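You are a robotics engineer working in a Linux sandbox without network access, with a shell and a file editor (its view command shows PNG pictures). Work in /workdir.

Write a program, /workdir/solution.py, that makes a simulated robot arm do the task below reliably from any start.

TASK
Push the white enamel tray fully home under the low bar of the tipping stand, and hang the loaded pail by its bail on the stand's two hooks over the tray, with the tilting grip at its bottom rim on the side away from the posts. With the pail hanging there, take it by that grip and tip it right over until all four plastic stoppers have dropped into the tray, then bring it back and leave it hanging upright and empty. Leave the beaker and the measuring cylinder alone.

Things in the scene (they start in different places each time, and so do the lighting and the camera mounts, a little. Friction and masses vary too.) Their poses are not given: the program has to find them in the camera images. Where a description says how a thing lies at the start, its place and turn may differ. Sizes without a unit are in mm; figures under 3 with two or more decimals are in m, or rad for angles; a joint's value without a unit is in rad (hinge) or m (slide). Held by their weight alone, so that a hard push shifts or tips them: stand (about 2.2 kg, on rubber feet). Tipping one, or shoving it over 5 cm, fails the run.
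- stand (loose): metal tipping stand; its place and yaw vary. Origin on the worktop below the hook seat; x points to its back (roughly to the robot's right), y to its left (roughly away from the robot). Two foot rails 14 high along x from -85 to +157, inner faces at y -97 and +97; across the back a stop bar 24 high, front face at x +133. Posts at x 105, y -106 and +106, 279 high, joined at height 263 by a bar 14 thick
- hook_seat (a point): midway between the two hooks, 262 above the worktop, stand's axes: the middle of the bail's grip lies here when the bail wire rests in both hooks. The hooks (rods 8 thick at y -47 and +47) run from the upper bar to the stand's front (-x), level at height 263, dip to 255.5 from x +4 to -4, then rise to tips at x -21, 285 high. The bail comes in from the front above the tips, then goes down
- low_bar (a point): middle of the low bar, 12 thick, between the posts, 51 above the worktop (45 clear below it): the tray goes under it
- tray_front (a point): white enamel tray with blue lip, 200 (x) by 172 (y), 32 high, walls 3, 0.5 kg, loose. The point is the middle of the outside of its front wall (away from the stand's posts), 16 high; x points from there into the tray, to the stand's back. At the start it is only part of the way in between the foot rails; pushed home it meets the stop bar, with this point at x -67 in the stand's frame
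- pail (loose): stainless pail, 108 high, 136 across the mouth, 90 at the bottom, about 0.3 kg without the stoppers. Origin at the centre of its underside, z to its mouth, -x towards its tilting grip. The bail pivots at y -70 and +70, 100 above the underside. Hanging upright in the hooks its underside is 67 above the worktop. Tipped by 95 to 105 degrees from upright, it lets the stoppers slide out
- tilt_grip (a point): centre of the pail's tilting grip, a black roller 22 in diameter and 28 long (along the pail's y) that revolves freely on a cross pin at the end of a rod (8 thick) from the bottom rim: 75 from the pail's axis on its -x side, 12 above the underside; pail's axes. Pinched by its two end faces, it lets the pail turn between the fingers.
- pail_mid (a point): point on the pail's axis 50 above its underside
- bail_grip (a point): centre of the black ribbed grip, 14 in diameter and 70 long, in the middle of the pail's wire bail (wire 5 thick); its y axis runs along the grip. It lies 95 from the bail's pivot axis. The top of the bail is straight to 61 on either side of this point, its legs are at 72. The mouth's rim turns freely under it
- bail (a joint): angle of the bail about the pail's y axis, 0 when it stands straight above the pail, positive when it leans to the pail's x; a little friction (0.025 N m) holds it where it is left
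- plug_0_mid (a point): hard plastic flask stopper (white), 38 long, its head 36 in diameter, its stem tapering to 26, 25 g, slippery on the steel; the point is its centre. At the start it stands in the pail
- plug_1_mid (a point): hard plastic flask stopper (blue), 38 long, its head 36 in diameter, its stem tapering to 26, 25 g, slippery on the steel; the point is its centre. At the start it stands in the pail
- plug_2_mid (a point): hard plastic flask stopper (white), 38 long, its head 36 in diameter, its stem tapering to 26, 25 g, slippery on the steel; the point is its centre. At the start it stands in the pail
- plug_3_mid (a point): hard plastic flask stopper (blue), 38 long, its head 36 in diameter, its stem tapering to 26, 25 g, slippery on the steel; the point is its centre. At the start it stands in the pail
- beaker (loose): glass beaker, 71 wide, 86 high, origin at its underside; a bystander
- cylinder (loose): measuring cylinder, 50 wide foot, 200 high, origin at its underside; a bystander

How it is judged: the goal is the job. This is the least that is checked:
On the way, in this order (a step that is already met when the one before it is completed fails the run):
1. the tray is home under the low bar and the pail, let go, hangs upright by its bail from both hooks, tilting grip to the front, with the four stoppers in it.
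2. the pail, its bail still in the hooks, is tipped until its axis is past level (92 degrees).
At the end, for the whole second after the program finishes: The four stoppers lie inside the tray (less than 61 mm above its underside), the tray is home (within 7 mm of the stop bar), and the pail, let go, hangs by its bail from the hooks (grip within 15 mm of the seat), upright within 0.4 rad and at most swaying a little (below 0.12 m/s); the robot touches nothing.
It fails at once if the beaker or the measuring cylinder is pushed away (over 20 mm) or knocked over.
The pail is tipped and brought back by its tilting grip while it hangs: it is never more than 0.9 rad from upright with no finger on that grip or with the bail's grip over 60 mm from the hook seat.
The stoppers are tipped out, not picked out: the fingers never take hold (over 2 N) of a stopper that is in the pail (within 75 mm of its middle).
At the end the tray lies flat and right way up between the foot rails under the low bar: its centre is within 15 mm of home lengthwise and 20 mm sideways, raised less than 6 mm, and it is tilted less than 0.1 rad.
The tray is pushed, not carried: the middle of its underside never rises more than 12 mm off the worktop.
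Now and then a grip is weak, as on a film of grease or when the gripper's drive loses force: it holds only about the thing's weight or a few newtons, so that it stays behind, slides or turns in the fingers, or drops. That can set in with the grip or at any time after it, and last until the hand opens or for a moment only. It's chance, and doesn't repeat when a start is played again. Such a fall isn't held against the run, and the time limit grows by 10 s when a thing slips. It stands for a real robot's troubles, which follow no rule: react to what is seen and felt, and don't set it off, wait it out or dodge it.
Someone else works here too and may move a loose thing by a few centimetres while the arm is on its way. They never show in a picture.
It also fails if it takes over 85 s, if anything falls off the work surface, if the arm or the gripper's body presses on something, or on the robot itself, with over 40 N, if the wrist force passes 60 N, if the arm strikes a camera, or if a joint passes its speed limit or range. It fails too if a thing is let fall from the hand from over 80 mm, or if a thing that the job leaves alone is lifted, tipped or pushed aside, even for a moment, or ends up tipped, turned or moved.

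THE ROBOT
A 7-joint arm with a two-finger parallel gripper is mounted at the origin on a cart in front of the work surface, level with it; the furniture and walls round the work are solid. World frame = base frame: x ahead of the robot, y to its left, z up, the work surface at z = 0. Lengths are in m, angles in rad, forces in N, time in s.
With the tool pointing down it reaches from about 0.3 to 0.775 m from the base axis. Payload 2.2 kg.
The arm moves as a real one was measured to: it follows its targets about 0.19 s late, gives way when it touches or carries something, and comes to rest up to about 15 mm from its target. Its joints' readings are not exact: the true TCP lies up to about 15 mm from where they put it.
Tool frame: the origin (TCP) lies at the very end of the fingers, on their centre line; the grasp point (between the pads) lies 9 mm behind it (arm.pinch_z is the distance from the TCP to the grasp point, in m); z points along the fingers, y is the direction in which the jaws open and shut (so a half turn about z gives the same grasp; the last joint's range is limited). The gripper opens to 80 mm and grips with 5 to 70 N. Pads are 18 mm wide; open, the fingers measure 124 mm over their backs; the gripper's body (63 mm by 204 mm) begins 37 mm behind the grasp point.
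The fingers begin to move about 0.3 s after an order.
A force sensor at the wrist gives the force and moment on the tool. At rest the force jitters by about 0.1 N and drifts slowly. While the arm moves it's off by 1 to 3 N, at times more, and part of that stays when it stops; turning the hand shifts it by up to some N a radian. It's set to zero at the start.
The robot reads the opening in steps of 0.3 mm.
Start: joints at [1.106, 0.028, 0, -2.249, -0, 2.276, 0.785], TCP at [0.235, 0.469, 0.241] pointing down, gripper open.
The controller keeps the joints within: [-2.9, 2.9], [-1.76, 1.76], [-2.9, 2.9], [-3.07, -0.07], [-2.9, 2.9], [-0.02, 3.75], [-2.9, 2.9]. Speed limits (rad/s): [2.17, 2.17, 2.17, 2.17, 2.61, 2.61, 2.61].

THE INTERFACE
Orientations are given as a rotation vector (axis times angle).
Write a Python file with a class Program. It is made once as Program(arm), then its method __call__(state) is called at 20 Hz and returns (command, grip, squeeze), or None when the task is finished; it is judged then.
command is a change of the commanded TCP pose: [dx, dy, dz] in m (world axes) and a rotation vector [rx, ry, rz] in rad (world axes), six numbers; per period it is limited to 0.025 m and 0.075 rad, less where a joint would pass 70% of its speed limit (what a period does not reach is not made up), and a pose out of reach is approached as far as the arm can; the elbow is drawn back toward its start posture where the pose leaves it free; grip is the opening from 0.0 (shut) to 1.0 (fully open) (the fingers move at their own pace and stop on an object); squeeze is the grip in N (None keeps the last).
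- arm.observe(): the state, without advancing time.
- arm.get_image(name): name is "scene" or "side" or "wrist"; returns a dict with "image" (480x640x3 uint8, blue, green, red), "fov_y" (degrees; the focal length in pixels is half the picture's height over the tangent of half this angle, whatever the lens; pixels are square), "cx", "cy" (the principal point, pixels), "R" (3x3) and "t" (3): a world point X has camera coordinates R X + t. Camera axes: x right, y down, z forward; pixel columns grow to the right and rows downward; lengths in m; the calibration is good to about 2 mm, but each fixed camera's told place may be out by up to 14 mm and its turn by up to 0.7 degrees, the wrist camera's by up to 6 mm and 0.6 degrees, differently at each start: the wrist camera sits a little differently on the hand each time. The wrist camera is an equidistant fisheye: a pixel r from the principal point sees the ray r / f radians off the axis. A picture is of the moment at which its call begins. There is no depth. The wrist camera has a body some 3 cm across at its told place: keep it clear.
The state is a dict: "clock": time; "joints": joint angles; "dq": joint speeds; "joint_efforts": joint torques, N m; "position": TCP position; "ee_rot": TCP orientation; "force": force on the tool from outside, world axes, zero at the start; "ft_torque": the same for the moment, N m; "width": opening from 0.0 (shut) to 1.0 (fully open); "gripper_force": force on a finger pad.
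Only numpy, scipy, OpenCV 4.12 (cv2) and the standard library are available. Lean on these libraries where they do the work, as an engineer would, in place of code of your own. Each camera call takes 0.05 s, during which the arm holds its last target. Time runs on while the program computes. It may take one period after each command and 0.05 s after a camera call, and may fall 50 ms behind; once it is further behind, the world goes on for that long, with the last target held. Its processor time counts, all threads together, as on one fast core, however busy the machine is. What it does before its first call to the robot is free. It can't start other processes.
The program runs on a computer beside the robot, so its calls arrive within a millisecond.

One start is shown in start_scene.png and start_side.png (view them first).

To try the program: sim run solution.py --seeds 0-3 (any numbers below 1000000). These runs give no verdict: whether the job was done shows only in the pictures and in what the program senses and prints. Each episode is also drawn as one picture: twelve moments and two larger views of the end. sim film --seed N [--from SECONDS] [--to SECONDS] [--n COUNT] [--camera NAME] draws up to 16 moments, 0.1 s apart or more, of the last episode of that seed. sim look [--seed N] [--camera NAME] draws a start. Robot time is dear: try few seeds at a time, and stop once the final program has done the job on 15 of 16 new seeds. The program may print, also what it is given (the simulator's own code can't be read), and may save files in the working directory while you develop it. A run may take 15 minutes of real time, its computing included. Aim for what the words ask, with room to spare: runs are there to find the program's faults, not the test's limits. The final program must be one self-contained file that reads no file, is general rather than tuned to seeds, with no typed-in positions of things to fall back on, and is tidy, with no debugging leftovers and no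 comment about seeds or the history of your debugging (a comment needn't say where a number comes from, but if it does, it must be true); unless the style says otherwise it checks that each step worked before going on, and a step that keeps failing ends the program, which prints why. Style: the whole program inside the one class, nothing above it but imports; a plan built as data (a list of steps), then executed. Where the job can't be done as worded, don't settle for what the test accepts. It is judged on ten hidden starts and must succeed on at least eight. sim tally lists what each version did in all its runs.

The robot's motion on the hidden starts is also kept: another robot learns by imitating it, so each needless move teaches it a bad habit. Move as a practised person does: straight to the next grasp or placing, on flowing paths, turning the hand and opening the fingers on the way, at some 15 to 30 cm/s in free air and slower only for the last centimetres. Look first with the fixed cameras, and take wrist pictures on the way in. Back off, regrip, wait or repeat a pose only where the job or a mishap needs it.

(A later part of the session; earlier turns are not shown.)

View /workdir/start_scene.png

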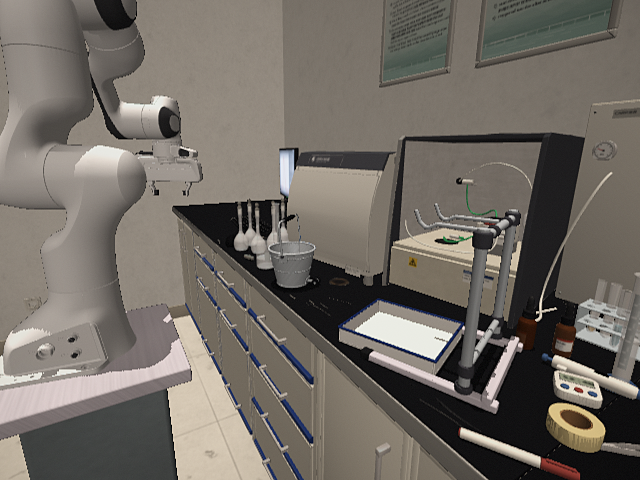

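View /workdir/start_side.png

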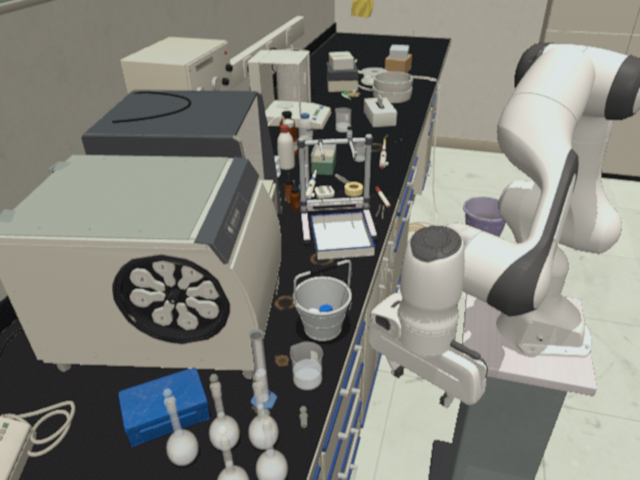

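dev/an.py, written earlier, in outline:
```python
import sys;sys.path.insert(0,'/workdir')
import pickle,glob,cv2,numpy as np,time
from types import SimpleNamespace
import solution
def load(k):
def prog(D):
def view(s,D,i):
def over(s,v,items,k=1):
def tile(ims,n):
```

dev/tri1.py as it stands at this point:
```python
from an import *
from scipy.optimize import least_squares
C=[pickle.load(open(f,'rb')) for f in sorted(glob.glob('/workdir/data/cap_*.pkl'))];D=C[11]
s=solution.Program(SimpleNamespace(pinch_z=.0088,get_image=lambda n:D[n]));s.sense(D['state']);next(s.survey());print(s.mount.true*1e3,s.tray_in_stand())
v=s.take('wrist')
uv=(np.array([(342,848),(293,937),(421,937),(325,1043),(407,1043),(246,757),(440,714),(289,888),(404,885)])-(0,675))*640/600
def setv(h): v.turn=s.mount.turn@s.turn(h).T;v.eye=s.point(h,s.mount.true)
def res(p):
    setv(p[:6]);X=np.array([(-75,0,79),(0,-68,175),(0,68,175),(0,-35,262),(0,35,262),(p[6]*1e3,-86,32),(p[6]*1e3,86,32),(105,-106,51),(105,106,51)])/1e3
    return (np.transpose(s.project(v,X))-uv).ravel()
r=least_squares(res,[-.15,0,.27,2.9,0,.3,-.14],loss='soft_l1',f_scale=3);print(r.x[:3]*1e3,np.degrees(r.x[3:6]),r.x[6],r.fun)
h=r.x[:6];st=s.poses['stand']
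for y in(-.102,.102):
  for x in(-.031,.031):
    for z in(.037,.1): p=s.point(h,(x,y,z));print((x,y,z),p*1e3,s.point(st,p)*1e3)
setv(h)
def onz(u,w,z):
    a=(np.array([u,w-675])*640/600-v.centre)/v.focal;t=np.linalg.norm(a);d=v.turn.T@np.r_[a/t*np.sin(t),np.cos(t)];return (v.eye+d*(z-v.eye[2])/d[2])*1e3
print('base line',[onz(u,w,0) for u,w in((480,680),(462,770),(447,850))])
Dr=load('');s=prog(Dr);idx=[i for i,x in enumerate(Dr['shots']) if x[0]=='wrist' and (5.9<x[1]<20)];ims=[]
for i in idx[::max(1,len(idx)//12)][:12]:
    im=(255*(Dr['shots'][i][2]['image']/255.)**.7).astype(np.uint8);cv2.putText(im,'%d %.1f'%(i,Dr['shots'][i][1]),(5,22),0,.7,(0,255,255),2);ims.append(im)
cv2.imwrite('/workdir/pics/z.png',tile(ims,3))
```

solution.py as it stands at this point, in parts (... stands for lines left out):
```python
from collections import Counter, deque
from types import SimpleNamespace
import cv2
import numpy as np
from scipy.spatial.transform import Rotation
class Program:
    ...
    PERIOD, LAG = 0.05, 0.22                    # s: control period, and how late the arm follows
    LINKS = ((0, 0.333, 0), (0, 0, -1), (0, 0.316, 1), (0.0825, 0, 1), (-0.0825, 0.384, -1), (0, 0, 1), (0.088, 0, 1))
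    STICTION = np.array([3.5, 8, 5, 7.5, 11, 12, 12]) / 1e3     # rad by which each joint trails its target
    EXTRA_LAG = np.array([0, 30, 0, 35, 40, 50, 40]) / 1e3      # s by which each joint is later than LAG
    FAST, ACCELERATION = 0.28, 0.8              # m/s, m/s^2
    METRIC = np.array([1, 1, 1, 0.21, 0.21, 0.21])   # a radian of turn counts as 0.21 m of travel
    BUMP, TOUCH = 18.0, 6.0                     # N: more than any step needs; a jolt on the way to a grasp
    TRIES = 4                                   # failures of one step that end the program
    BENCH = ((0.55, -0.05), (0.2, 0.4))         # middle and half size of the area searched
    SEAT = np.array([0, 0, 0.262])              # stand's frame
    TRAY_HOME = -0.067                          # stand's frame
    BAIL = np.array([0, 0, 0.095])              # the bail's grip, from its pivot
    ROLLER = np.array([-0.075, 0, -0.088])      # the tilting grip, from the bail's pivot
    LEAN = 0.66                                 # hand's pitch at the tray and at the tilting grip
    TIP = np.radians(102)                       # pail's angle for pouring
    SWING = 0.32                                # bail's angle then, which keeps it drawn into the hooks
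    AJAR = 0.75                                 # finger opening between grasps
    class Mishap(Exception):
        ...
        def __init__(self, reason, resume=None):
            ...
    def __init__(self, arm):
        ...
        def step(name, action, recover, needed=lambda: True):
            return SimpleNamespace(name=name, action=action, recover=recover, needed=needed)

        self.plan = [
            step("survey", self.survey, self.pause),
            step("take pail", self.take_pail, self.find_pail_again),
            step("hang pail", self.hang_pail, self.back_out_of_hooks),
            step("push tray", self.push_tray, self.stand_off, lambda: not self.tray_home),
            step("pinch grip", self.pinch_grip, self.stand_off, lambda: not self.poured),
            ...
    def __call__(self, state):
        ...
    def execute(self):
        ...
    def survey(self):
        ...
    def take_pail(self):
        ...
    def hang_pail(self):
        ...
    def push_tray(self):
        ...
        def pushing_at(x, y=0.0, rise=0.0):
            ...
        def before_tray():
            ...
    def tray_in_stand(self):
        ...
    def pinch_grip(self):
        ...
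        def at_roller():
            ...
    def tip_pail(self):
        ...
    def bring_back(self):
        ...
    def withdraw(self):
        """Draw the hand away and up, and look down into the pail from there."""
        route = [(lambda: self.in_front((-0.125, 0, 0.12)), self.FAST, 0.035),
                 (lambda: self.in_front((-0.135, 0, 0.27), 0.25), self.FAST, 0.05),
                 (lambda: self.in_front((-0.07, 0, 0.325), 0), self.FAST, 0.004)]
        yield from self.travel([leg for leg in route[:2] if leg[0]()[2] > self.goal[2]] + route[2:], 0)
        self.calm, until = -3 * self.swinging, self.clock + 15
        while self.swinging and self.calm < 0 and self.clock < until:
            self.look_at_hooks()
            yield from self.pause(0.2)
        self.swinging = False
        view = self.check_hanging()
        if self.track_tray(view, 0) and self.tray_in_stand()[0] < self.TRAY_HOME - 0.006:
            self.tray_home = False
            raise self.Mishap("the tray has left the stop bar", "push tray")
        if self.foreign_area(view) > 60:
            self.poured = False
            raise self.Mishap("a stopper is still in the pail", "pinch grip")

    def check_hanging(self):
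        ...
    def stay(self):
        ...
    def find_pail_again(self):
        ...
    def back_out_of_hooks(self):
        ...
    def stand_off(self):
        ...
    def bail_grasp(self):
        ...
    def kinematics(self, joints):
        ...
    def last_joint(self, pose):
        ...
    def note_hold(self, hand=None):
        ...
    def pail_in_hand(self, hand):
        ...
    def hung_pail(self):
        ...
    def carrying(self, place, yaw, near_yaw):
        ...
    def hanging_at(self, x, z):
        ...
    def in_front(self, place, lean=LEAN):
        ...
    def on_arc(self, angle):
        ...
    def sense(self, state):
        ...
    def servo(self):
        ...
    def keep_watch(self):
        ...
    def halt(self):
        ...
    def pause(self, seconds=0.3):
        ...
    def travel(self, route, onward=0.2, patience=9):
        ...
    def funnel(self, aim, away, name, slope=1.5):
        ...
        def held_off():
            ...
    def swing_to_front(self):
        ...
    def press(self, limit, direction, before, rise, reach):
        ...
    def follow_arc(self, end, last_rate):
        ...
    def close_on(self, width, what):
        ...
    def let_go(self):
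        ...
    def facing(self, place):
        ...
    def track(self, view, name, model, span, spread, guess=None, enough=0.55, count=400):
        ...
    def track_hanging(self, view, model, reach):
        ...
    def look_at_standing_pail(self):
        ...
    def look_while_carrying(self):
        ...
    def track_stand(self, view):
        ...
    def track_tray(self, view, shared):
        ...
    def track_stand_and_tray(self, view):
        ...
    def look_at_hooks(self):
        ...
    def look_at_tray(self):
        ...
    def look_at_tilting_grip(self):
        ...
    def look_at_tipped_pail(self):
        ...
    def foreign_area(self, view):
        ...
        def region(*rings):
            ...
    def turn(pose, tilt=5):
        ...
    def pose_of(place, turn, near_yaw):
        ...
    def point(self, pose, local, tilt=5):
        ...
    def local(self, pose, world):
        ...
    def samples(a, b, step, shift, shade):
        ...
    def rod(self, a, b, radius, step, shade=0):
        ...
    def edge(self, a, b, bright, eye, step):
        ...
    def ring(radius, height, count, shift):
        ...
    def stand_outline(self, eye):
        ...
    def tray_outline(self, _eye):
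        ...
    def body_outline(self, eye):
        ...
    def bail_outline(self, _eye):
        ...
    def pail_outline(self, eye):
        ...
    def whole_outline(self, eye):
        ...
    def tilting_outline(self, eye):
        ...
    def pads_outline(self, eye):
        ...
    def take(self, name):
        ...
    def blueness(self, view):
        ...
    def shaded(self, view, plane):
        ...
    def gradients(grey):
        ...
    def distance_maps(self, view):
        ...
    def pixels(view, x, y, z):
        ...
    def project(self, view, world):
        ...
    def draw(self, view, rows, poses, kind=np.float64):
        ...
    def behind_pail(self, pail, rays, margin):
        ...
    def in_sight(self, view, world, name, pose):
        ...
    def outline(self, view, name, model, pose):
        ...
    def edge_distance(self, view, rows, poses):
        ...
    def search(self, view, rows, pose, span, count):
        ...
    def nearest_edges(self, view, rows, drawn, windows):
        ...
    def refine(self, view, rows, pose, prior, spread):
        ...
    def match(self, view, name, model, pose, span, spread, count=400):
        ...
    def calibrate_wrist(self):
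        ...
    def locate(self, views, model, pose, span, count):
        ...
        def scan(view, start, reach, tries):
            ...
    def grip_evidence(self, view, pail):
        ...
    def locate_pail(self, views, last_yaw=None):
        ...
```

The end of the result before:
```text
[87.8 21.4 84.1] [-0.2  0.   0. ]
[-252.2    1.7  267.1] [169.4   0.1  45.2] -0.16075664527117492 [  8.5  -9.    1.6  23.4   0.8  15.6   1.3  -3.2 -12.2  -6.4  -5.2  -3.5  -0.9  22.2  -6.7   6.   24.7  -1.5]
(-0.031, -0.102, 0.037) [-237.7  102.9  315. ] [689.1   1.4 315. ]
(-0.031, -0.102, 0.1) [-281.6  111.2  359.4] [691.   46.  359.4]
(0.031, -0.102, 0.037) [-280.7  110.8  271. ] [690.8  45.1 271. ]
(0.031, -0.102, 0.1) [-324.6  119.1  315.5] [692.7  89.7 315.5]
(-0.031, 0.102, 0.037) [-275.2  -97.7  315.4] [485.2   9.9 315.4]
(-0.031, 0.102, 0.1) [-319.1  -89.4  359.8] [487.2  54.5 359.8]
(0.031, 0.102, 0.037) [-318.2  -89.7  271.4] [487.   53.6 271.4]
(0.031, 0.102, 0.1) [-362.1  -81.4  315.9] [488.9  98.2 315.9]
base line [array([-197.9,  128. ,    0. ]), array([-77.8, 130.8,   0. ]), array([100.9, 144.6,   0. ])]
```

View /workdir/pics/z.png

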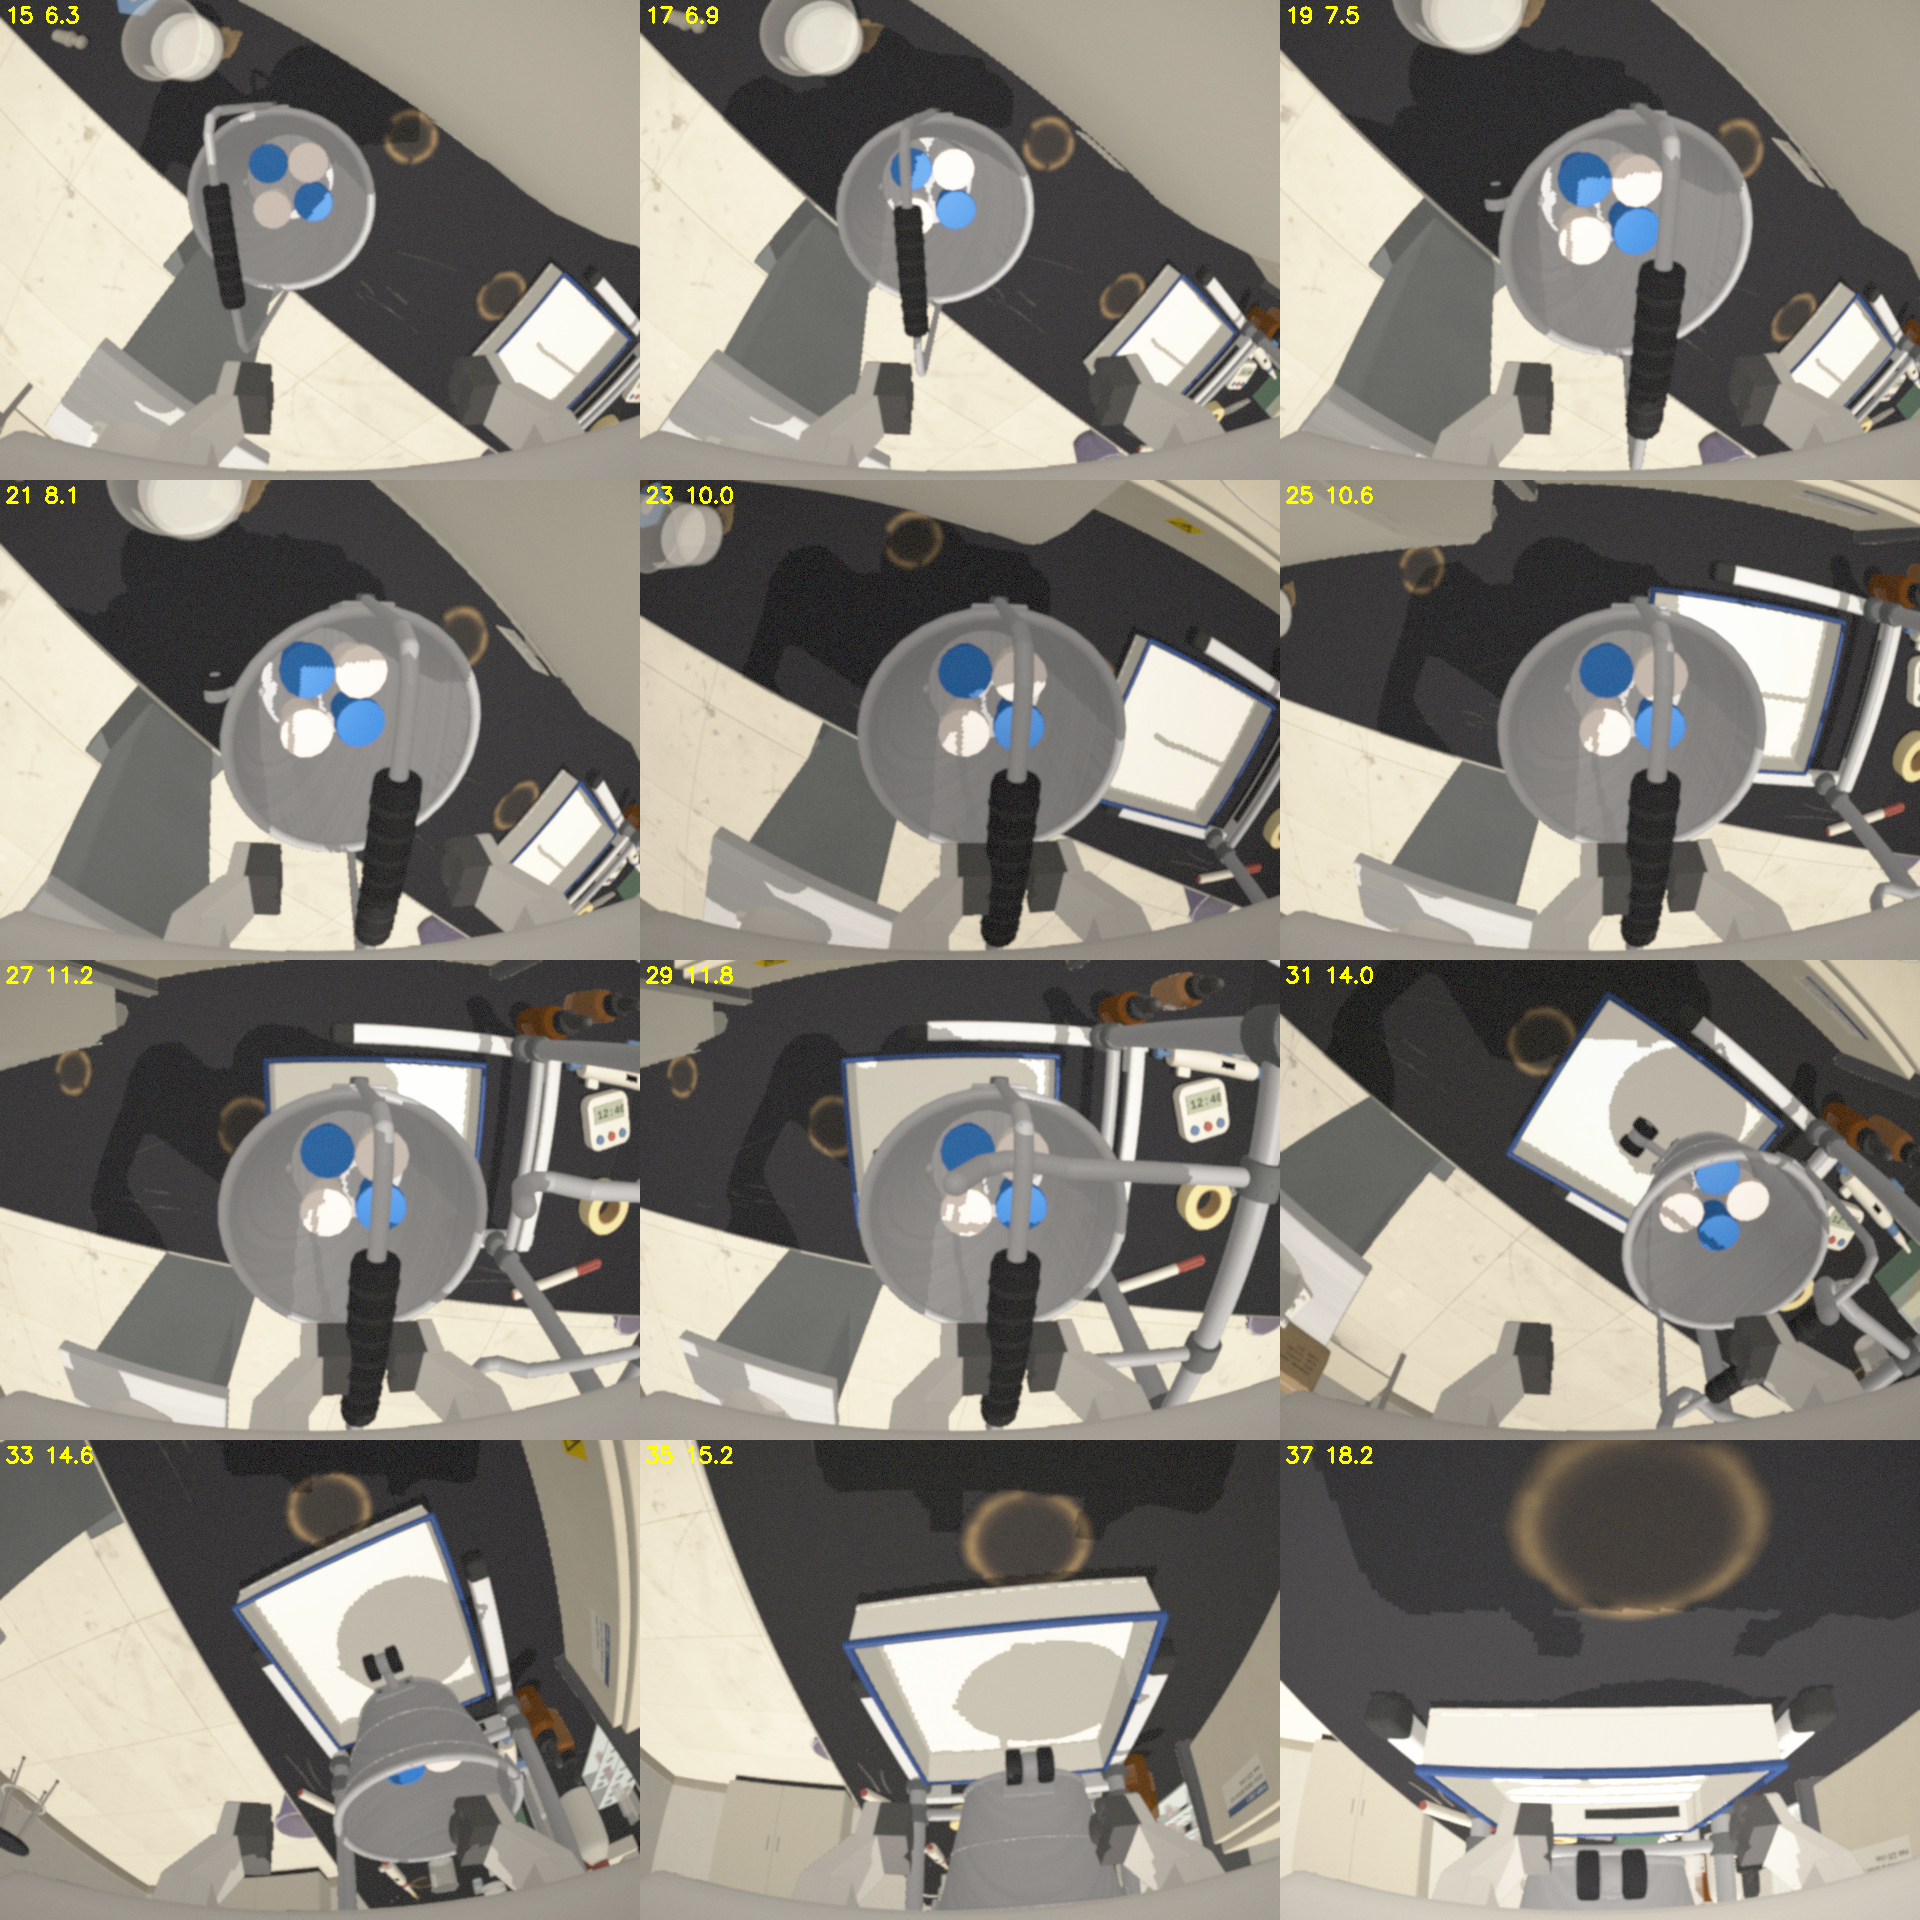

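```bash
cd /workdir/dev; sed -i 's/^v=s.take(.wrist.)/v=s.take("wrist");v.wrist=False/; s/t=np.linalg.norm(a);d=v.turn.T@np.r_\[a\/t\*np.sin(t),np.cos(t)\]/d=v.turn.T@np.r_[a,1]/' tri1.py; sed -i '/^Dr=/,$d' tri1.py; python3 tri1.py
cat > tri2.py <<'E'
from an import *
D=load('');s=prog(D)
# ortho view of z=0 in world frame from several wrist pictures
ims=[]
for i in (15,23,25,27,33,35):
    v=view(s,D,i);X,Y=np.meshgrid(np.arange(.35,.85,.001),np.arange(.4,-.45,-.001))
    u,w=s.project(v,np.c_[X.ravel(),Y.ravel(),0*X.ravel()+.005])
    im=cv2.remap((255*(v.image/255.)**.6).astype(np.uint8),np.float32(u.reshape(X.shape)),np.float32(w.reshape(X.shape)),1)
    for x in range(400,850,50): cv2.line(im,(x-350,0),(x-350,850),(0,255,255) if x%100==0 else (0,120,120),1);cv2.putText(im,str(x),(x-365,12),0,.4,(0,0,255),1)
    for y in range(-400,400,100): cv2.line(im,(0,400-y),(500,400-y),(0,255,255),1);cv2.putText(im,str(y),(0,398-y),0,.4,(0,0,255),1)
    cv2.circle(im,(int(v.eye[0]*1e3-350),int(400-v.eye[1]*1e3)),5,(0,0,255),-1);print(i,v.eye*1e3);ims.append(im)
print(fmt([l for l in D['log'] if l['phase']=='hang pail'][-1]['poses']['stand']))
cv2.imwrite('/workdir/pics/z.png',tile(ims[:4],4))
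E
python3 tri2.py
```

View /workdir/pics/z.png

```text
[87.8 21.4 84.1] [-0.2  0.   0. ]
[-261.8    7.   283.9] [168.6  -0.6  43. ] -0.15868970364156307 [ 3.  -9.5  1.  21.1  1.  12.4  2.4 -3.  -7.5 -4.6 -9.2 -2.8  0.   6.5 -6.6 10.  25.7 -1.2]
(-0.031, -0.102, 0.037) [-244.2  107.   333.1] [692.2   8.4 333.1]
(-0.031, -0.102, 0.1) [-286.4  115.1  379.2] [694.2  51.3 379.2]
(0.031, -0.102, 0.037) [-288.5  116.4  290.8] [695.2  53.6 290.8]
(0.031, -0.102, 0.1) [-330.7  124.5  336.9] [697.2  96.6 336.9]
(-0.031, 0.102, 0.037) [-284.7  -92.9  331.1] [488.6  19.9 331.1]
(-0.031, 0.102, 0.1) [-326.9  -84.9  377.1] [490.5  62.9 377.1]
(0.031, 0.102, 0.037) [-329.   -83.5  288.8] [491.5  65.2 288.8]
(0.031, 0.102, 0.1) [-371.2  -75.5  334.8] [493.5 108.1 334.8]
base line [array([-163.2,  121.7,    0. ]), array([-60.4, 128.3,   0. ]), array([103.6, 140.1,   0. ])]
15 [583.6 139.6 385.4]
23 [617.7  -1.  368.6]
25 [ 657.8 -141.1  386.7]
27 [ 670.9 -241.2  387.3]
33 [593.3 -84.2 311.5]
35 [541.4 -56.9 173.2]
 592.0 -345.6    6.2 |  -80.5   -0.8   -1.5    0.0
```

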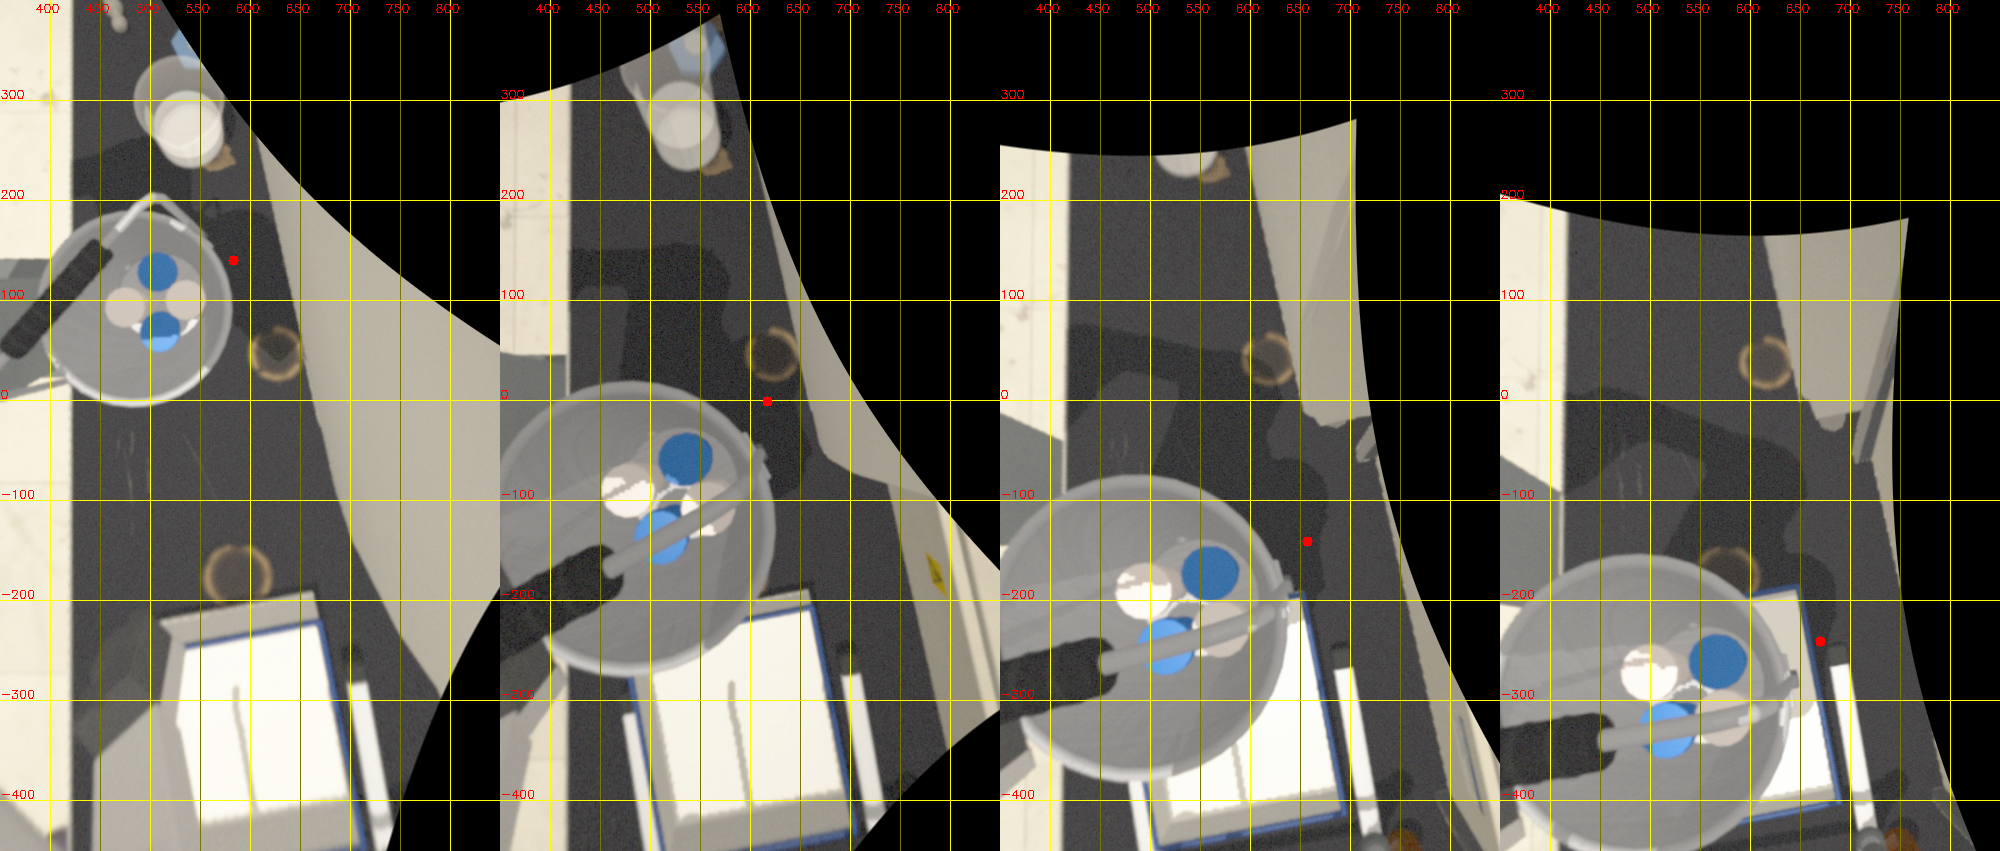

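```bash
cd /workdir/dev; cat > tri3.py <<'E'
from an import *
C=[pickle.load(open(f,'rb')) for f in sorted(glob.glob('/workdir/data/cap_*.pkl'))]
T=np.zeros((71,71),np.float32);cv2.circle(T,(35,35),24,1,6);T=cv2.GaussianBlur(T,(0,0),2);ims=[];out=[]
for i,D in enumerate(C):
    s=solution.Program(SimpleNamespace(pinch_z=.0088,get_image=lambda n:D[n]));s.sense(D['state']);R=[];loc=s.locate
    s.locate=lambda *a:(R.append(loc(*a)),R[-1])[1];next(s.survey());o=[]
    for k,n in enumerate(('side','scene')):
        v=s.take(n);X,Y=np.meshgrid(np.arange(.53,.73,.001),np.arange(.16,-.06,-.001));u,w=s.project(v,np.c_[X.ravel(),Y.ravel(),0*X.ravel()])
        im=cv2.remap(v.image,np.float32(u.reshape(X.shape)),np.float32(w.reshape(X.shape)),1);f=im.astype(np.float32);red=np.clip((f[...,2]-f[...,0])/(f[...,2]+10),0,1)*(f[...,2]<130)
        m=cv2.matchTemplate(red,T,cv2.TM_CCOEFF_NORMED);_,sc,_,p=cv2.minMaxLoc(m);ring=np.array([X[0,p[0]+35],Y[p[1]+35,0],0])
        im=(255*(im/255.)**.6).astype(np.uint8);cv2.circle(im,(p[0]+35,p[1]+35),3,(0,0,255),-1);ims.append(im)
        sh=np.r_[np.array([.622,.05,0])-ring,0,0,0,0];st=R[0][0][k]+sh;pl=R[2][0][k]+sh;o.append((sc,st,pl))
    sc,st,pl=max(o,key=lambda x:x[0]) if o[0][0]<.45 else o[0]
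    pl=np.r_[pl[:2],s.poses['pail'][2:]];tr=s.tray_in_stand();out.append((st,pl,tr))
    print(i,'%.2f %.2f'%(o[0][0],o[1][0]),o[0][1][:2]*1e3,o[1][1][:2]*1e3,'yaw %.0f'%np.degrees(st[3]),'corner in stand',s.local(st,np.array([.659,0,0]))[:2]*1e3,'tray %.0f'%(tr[0]*1e3),'pail',pl[:2]*1e3,'gap %.0f'%((.659-.2*pl[1]-pl[0])*980))
pickle.dump(out,open('layouts.pkl','wb'))
cv2.imwrite('/workdir/pics/z.png',tile(ims,8))
E
python3 tri3.py
```

View /workdir/pics/z.png

```text
0 0.78 0.22 [ 585.1 -298.4] [ 539.6 -322. ] yaw -67 corner in stand [-246.4  183.8] tray -148 pail [524.8 -51.1] gap 142
1 0.69 0.71 [ 599.5 -249.3] [ 598.8 -275.9] yaw -81 corner in stand [-237.6   96. ] tray -130 pail [502.9 105. ] gap 132
2 0.79 0.69 [ 574.7 -295.3] [ 569.8 -291.6] yaw -81 corner in stand [-277.9  130.8] tray -146 pail [473.3 104.5] gap 161
3 0.56 0.72 [ 569.8 -271. ] [ 580.3 -259.1] yaw -74 corner in stand [-235.6  160.9] tray -150 pail [490.1 146.3] gap 137
4 0.77 0.71 [ 560.2 -272.4] [ 567.1 -262.6] yaw -76 corner in stand [-240.7  161.4] tray -131 pail [454.  126.6] gap 176
5 0.79 0.37 [ 589.7 -251.1] [ 595.  -247.3] yaw -77 corner in stand [-229.1  124. ] tray -129 pail [525.4  -1.2] gap 131
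6 0.80 0.73 [ 601.  -308.3] [ 606.9 -318. ] yaw -81 corner in stand [-295.9  104.3] tray -136 pail [506.4  73. ] gap 135
7 0.80 0.71 [ 582.1 -268. ] [ 579.9 -262.6] yaw -79 corner in stand [-249.2  125.1] tray -149 pail [498.  104.8] gap 137
8 0.64 0.71 [ 599.5 -335.6] [ 598.7 -352.6] yaw -80 corner in stand [-319.7  118.2] tray -143 pail [509.6  97.3] gap 127
9 0.79 0.72 [ 581.6 -279.9] [ 578.9 -307. ] yaw -81 corner in stand [-263.5  122.1] tray -123 pail [500.9  60.5] gap 143
10 0.80 0.72 [ 594.1 -254.9] [ 595.8 -232.8] yaw -71 corner in stand [-219.6  144.8] tray -131 pail [458.   94.9] gap 178
11 0.81 0.71 [ 621.4 -252.7] [ 622.9 -242.4] yaw -81 corner in stand [-243.1   78.5] tray -155 pail [495.6 111.1] gap 138
12 0.80 0.71 [ 565.7 -233.1] [ 562.9 -214.2] yaw -79 corner in stand [-210.4  136.9] tray -149 pail [502.2  89.9] gap 136
13 0.77 0.55 [ 610.7 -242. ] [ 612.3 -244.9] yaw -76 corner in stand [-223.6  104.4] tray -134 pail [521.4  54.1] gap 124
14 0.57 0.70 [ 581.3 -274.9] [ 575.4 -276.4] yaw -82 corner in stand [-262.1  113.6] tray -141 pail [517.3  99.7] gap 119
15 0.79 0.40 [ 577.1 -316.5] [ 577.5 -310.5] yaw -75 corner in stand [-284.4  161.3] tray -151 pail [511.1 -17.7] gap 148
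```

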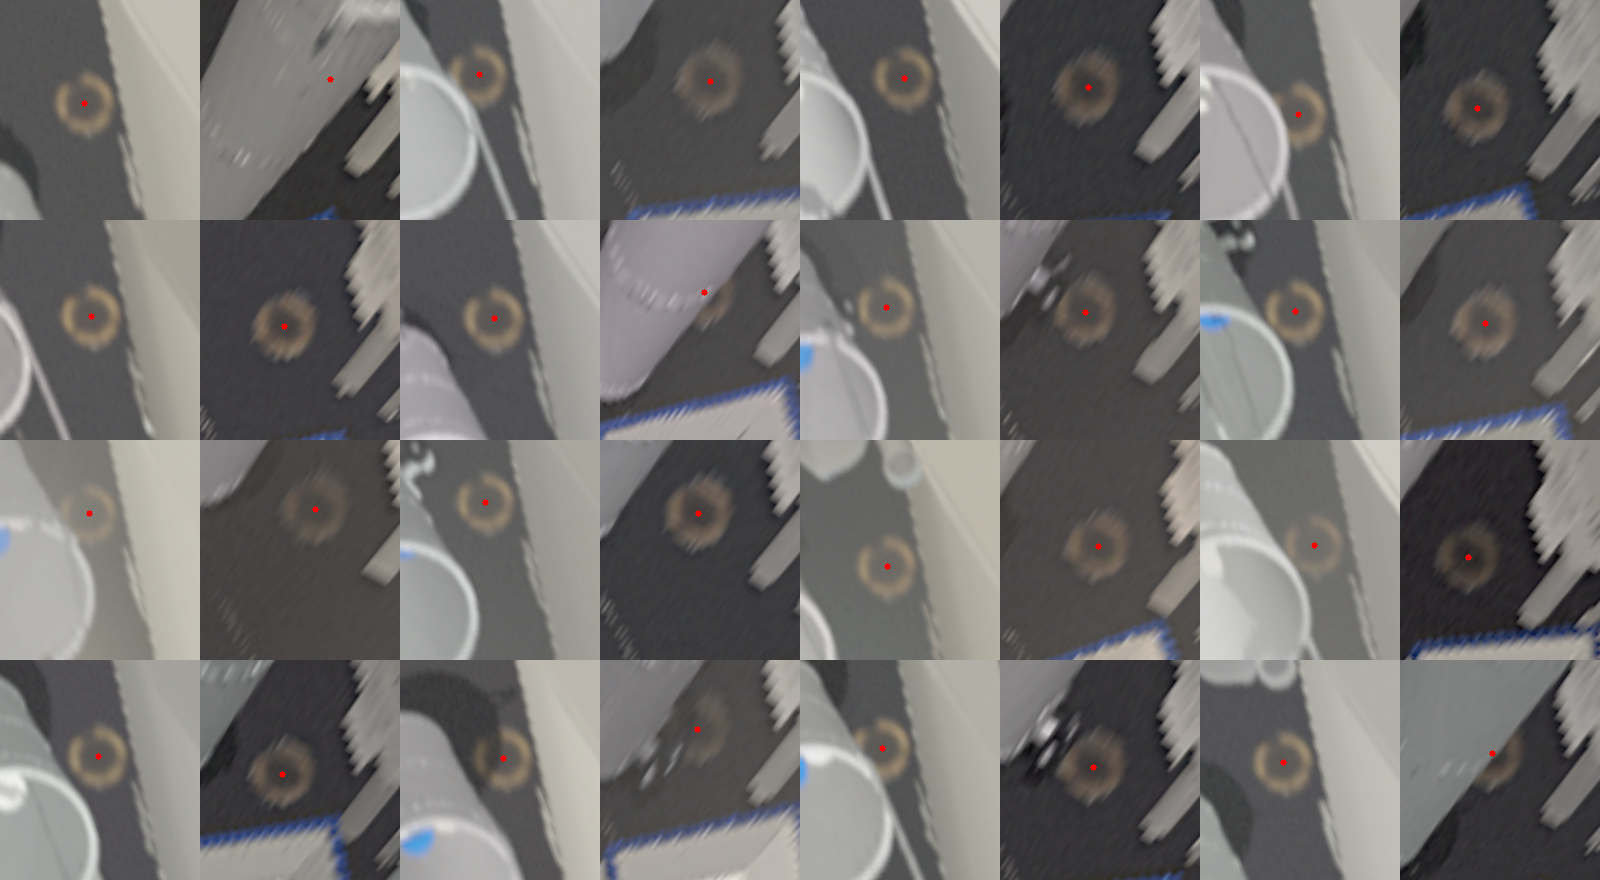

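```bash
cd /workdir/dev; cat > sw.py <<'E'
from an import *
D=load(sys.argv[1]);s=prog(D);b={}
for x in D['fits']:
    if x['phase'] in('pinch grip','withdraw') and x['name']=='pail' and x['share']>=b.get(x['shot'],x)['share']: b[x['shot']]=x
for x in b.values():
    S=x['poses']['stand'];print('%.2f %.2f'%(x['t'],x['share']),'roller',s.local(S,s.point(x['pose'],s.ROLLER))*1e3,'tilt %.1f'%np.degrees(x['pose'][5]-S[5]),'hand',s.local(S,x['hand'][:3])*1e3)
E
python3 sw.py 5175
cat > by.py <<'E'
from an import *
C=[pickle.load(open(f,'rb')) for f in sorted(glob.glob('/workdir/data/cap_*.pkl'))];ims=[]
for D in C:
    s=solution.Program(SimpleNamespace(pinch_z=.0088,get_image=lambda n:D[n]));s.sense(D['state']);v=s.take('side')
    X,Y=np.meshgrid(np.arange(.40,.66,.001),np.arange(.46,-.04,-.001));u,w=s.project(v,np.c_[X.ravel(),Y.ravel(),0*X.ravel()])
    im=cv2.remap(v.image,np.float32(u.reshape(X.shape)),np.float32(w.reshape(X.shape)),1)
    for y in range(0,500,100): cv2.line(im,(0,460-y),(30,460-y),(0,255,255),1);cv2.putText(im,str(y),(0,458-y),0,.4,(0,0,255),1)
    ims.append(im)
cv2.imwrite('/workdir/pics/z.png',tile(ims,8))
E
python3 by.py
```

View /workdir/pics/z.png

```text
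18.23 0.93 roller [-66.8  -4.9  75.3] tilt -0.6 hand [-107.7    5.5   64.3]
18.52 0.90 roller [-70.3  -5.2  76.3] tilt -1.8 hand [-104.9    0.9   94.4]
18.82 0.85 roller [-66.9  -5.1  75.9] tilt -0.6 hand [-97.8  -3.   95.3]
22.43 0.81 roller [-76.2   7.4  79.7] tilt 1.1 hand [-206.     0.2  185.3]
22.73 0.35 roller [-96.2  11.   95.8] tilt -1.8 hand [-191.4    1.7  174.3]
23.02 0.28 roller [-68.2   1.   96.1] tilt 2.3 hand [-157.6    7.6  148.4]
23.32 0.78 roller [-114.8    8.7  102.2] tilt 15.8 hand [-122.7    7.5  114.5]
23.62 0.79 roller [-71.6   9.6  76.7] tilt -5.8 hand [-112.2    8.6  103. ]
23.93 0.54 roller [-37.5   6.2  68.6] tilt -7.2 hand [-132.6   15.1  106. ]
24.23 0.45 roller [-113.7   14.8   86. ] tilt 5.6 hand [-130.5   13.1  107.1]
24.52 0.42 roller [-49.4   6.1  71.9] tilt -8.7 hand [-108.9    5.7  101.5]
24.82 0.81 roller [-48.2   8.4  68.7] tilt -7.3 hand [-105.1    5.9   95.7]
25.12 0.86 roller [-116.6   10.3  100.2] tilt 14.6 hand [-103.     9.6   94.6]
25.43 0.48 roller [-41.1   3.3  68.1] tilt -6.1 hand [-88.3   9.   90.4]
25.73 0.90 roller [-100.7    9.6   89.9] tilt 8.9 hand [-108.7   14.6   94.3]
26.02 0.88 roller [-83.2   9.4  80.6] tilt 3.5 hand [-144.4   18.6  108.5]
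26.32 0.62 roller [-23.5   6.4  64.5] tilt -11.6 hand [-134.6   11.2  107.1]
26.62 0.77 roller [-122.5    9.8  104.3] tilt 10.5 hand [-114.1    5.8  103.3]
26.93 0.79 roller [-42.5   8.4  66.4] tilt -7.2 hand [-76.3   4.3  92.6]
27.23 0.85 roller [-35.    8.2  64.7] tilt -10.3 hand [-71.4   4.2  88.6]
27.52 0.81 roller [-96.1  10.1  86.7] tilt 11.7 hand [-76.5   7.6  82.1]
27.82 0.70 roller [-28.1   7.3  63.5] tilt -8.8 hand [-71.    8.8  84. ]
28.12 0.75 roller [-87.8  10.   78.7] tilt -1.7 hand [-100.2   14.5   88.5]
28.43 0.82 roller [-74.4   9.5  75.7] tilt -2.7 hand [-116.8   15.5   94.5]
28.73 0.79 roller [-38.    7.8  65. ] tilt -9.7 hand [-120.7   12.2   93.9]
29.02 0.84 roller [-101.1   10.3   89.7] tilt 9.0 hand [-108.3    7.5   95.5]
29.32 0.77 roller [-44.6   8.9  66.5] tilt -6.8 hand [-82.1   2.5  92.7]
29.62 0.85 roller [-52.3   9.   68.6] tilt -6.1 hand [-91.3   7.8  92.6]
29.93 0.87 roller [-96.8   9.8  86.9] tilt 8.1 hand [-89.3   6.8  89.5]
30.23 0.79 roller [-32.6   8.   63.9] tilt -12.6 hand [-89.4   7.5  87.8]
30.52 0.82 roller [-81.3   9.3  77.2] tilt -0.6 hand [-115.2   14.9   92.2]
30.82 0.82 roller [-85.2   9.4  79.2] tilt 7.4 hand [-115.8   14.6   94.8]
31.12 0.76 roller [-38.2   8.2  65.1] tilt -8.8 hand [-117.    12.5   93.4]
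31.43 0.49 roller [-100.6    9.2   84.9] tilt 10.1 hand [-116.6   10.6   95.2]
31.73 0.72 roller [-59.1   9.1  70.6] tilt -4.5 hand [-90.7   3.1  95.5]
32.02 0.74 roller [-47.3   8.6  67.1] tilt -7.5 hand [-76.9   0.9  89.4]
32.33 0.81 roller [-95.6   9.1  84.8] tilt 4.4 hand [-86.3   6.6  89.1]
32.62 0.77 roller [-44.3   8.3  66.2] tilt -13.5 hand [-84.6   5.4  86.2]
32.92 0.84 roller [-71.9   9.   73.5] tilt -2.3 hand [-108.3   13.4   88.6]
33.23 0.72 roller [-85.1   9.7  80.1] tilt 2.2 hand [-113.1   14.6   92. ]
33.52 0.81 roller [-41.9   8.4  65.8] tilt -9.2 hand [-109.1   12.3   92.4]
33.83 0.81 roller [-83.    9.7  79.1] tilt 1.8 hand [-114.4   10.8   94.3]
34.12 0.81 roller [-68.7   9.2  73.7] tilt -2.5 hand [-97.6   5.4  95.2]
34.42 0.80 roller [-45.2   9.   66.7] tilt -7.5 hand [-96.2   5.   94.5]
34.73 0.84 roller [-85.3  10.   81.2] tilt 3.7 hand [-100.5    7.2   93.3]
35.02 0.75 roller [-54.4   8.6  68.8] tilt -4.6 hand [-89.7   7.2  87.2]
35.33 0.85 roller [-60.6   9.   70.7] tilt -4.4 hand [-100.7   12.5   87.2]
35.62 0.57 roller [-88.5   9.   78.9] tilt 6.5 hand [-100.4   12.5   87.9]
35.92 0.81 roller [-47.8   8.6  67.1] tilt -7.9 hand [-99.1  11.1  88.1]
36.23 0.84 roller [-75.8   9.2  75.6] tilt -1.0 hand [-113.3   11.    91.6]
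36.52 0.84 roller [-70.2   9.6  74.6] tilt -0.1 hand [-103.5    7.3   93. ]
36.83 0.76 roller [-50.5   8.9  67.9] tilt -5.9 hand [-102.9    7.1   93.2]
37.12 0.87 roller [-78.5   9.7  77.9] tilt 1.5 hand [-103.     7.9   93.2]
37.42 0.79 roller [-61.8   8.8  71.2] tilt -4.3 hand [-91.9   7.1  90.6]
37.73 0.73 roller [-60.9   9.   70.8] tilt -10.3 hand [-100.3   11.1   90.1]
38.02 0.84 roller [-77.1   9.6  77.1] tilt 0.8 hand [-98.1   9.8  89.7]
38.33 0.81 roller [-58.4   8.8  69.8] tilt -4.9 hand [-98.4   9.8  89.6]
38.62 0.82 roller [-70.9   9.   73.6] tilt -2.9 hand [-105.9   12.3   89.1]
38.92 0.82 roller [-70.3   9.4  74.5] tilt -0.2 hand [-101.1    9.8   89.6]
39.23 0.77 roller [-58.5   9.   70. ] tilt -4.8 hand [-103.7   11.8   90.7]
39.52 0.81 roller [-72.3   9.5  75. ] tilt -1.0 hand [-103.1   11.3   91.4]
39.83 0.81 roller [-65.6   9.3  72.5] tilt -2.9 hand [-98.1   8.4  91.4]
40.12 0.81 roller [-62.5   9.   71.2] tilt -5.0 hand [-101.     9.1   90.6]
40.42 0.71 roller [-72.2   9.4  75. ] tilt 5.2 hand [-99.8   8.5  91. ]
41.38 0.84 roller [-69.9   9.2  75.3] tilt -1.3 hand [-137.6    3.   169.6]
41.67 0.83 roller [-65.1   9.   73.5] tilt -2.9 hand [-138.1   -1.2  166.5]
41.98 0.74 roller [-67.3   9.4  73.8] tilt -9.0 hand [-119.7   -1.4  128.6]
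42.27 0.77 roller [-66.6   9.2  73.1] tilt -2.7 hand [-103.8    1.7   98.1]
42.58 0.79 roller [-66.4   8.9  72.5] tilt -3.1 hand [-101.4    6.2   90.6]
42.88 0.82 roller [-67.2   9.1  72.7] tilt -3.7 hand [-99.2   9.7  90.3]
51.88 0.59 roller [-69.    8.4  76.7] tilt -1.6 hand [-93.5  -1.3 318.2]
51.88 0.67 roller [-69.7   7.8  78. ] tilt -1.4 hand [-90.8  -2.  319.3]
```

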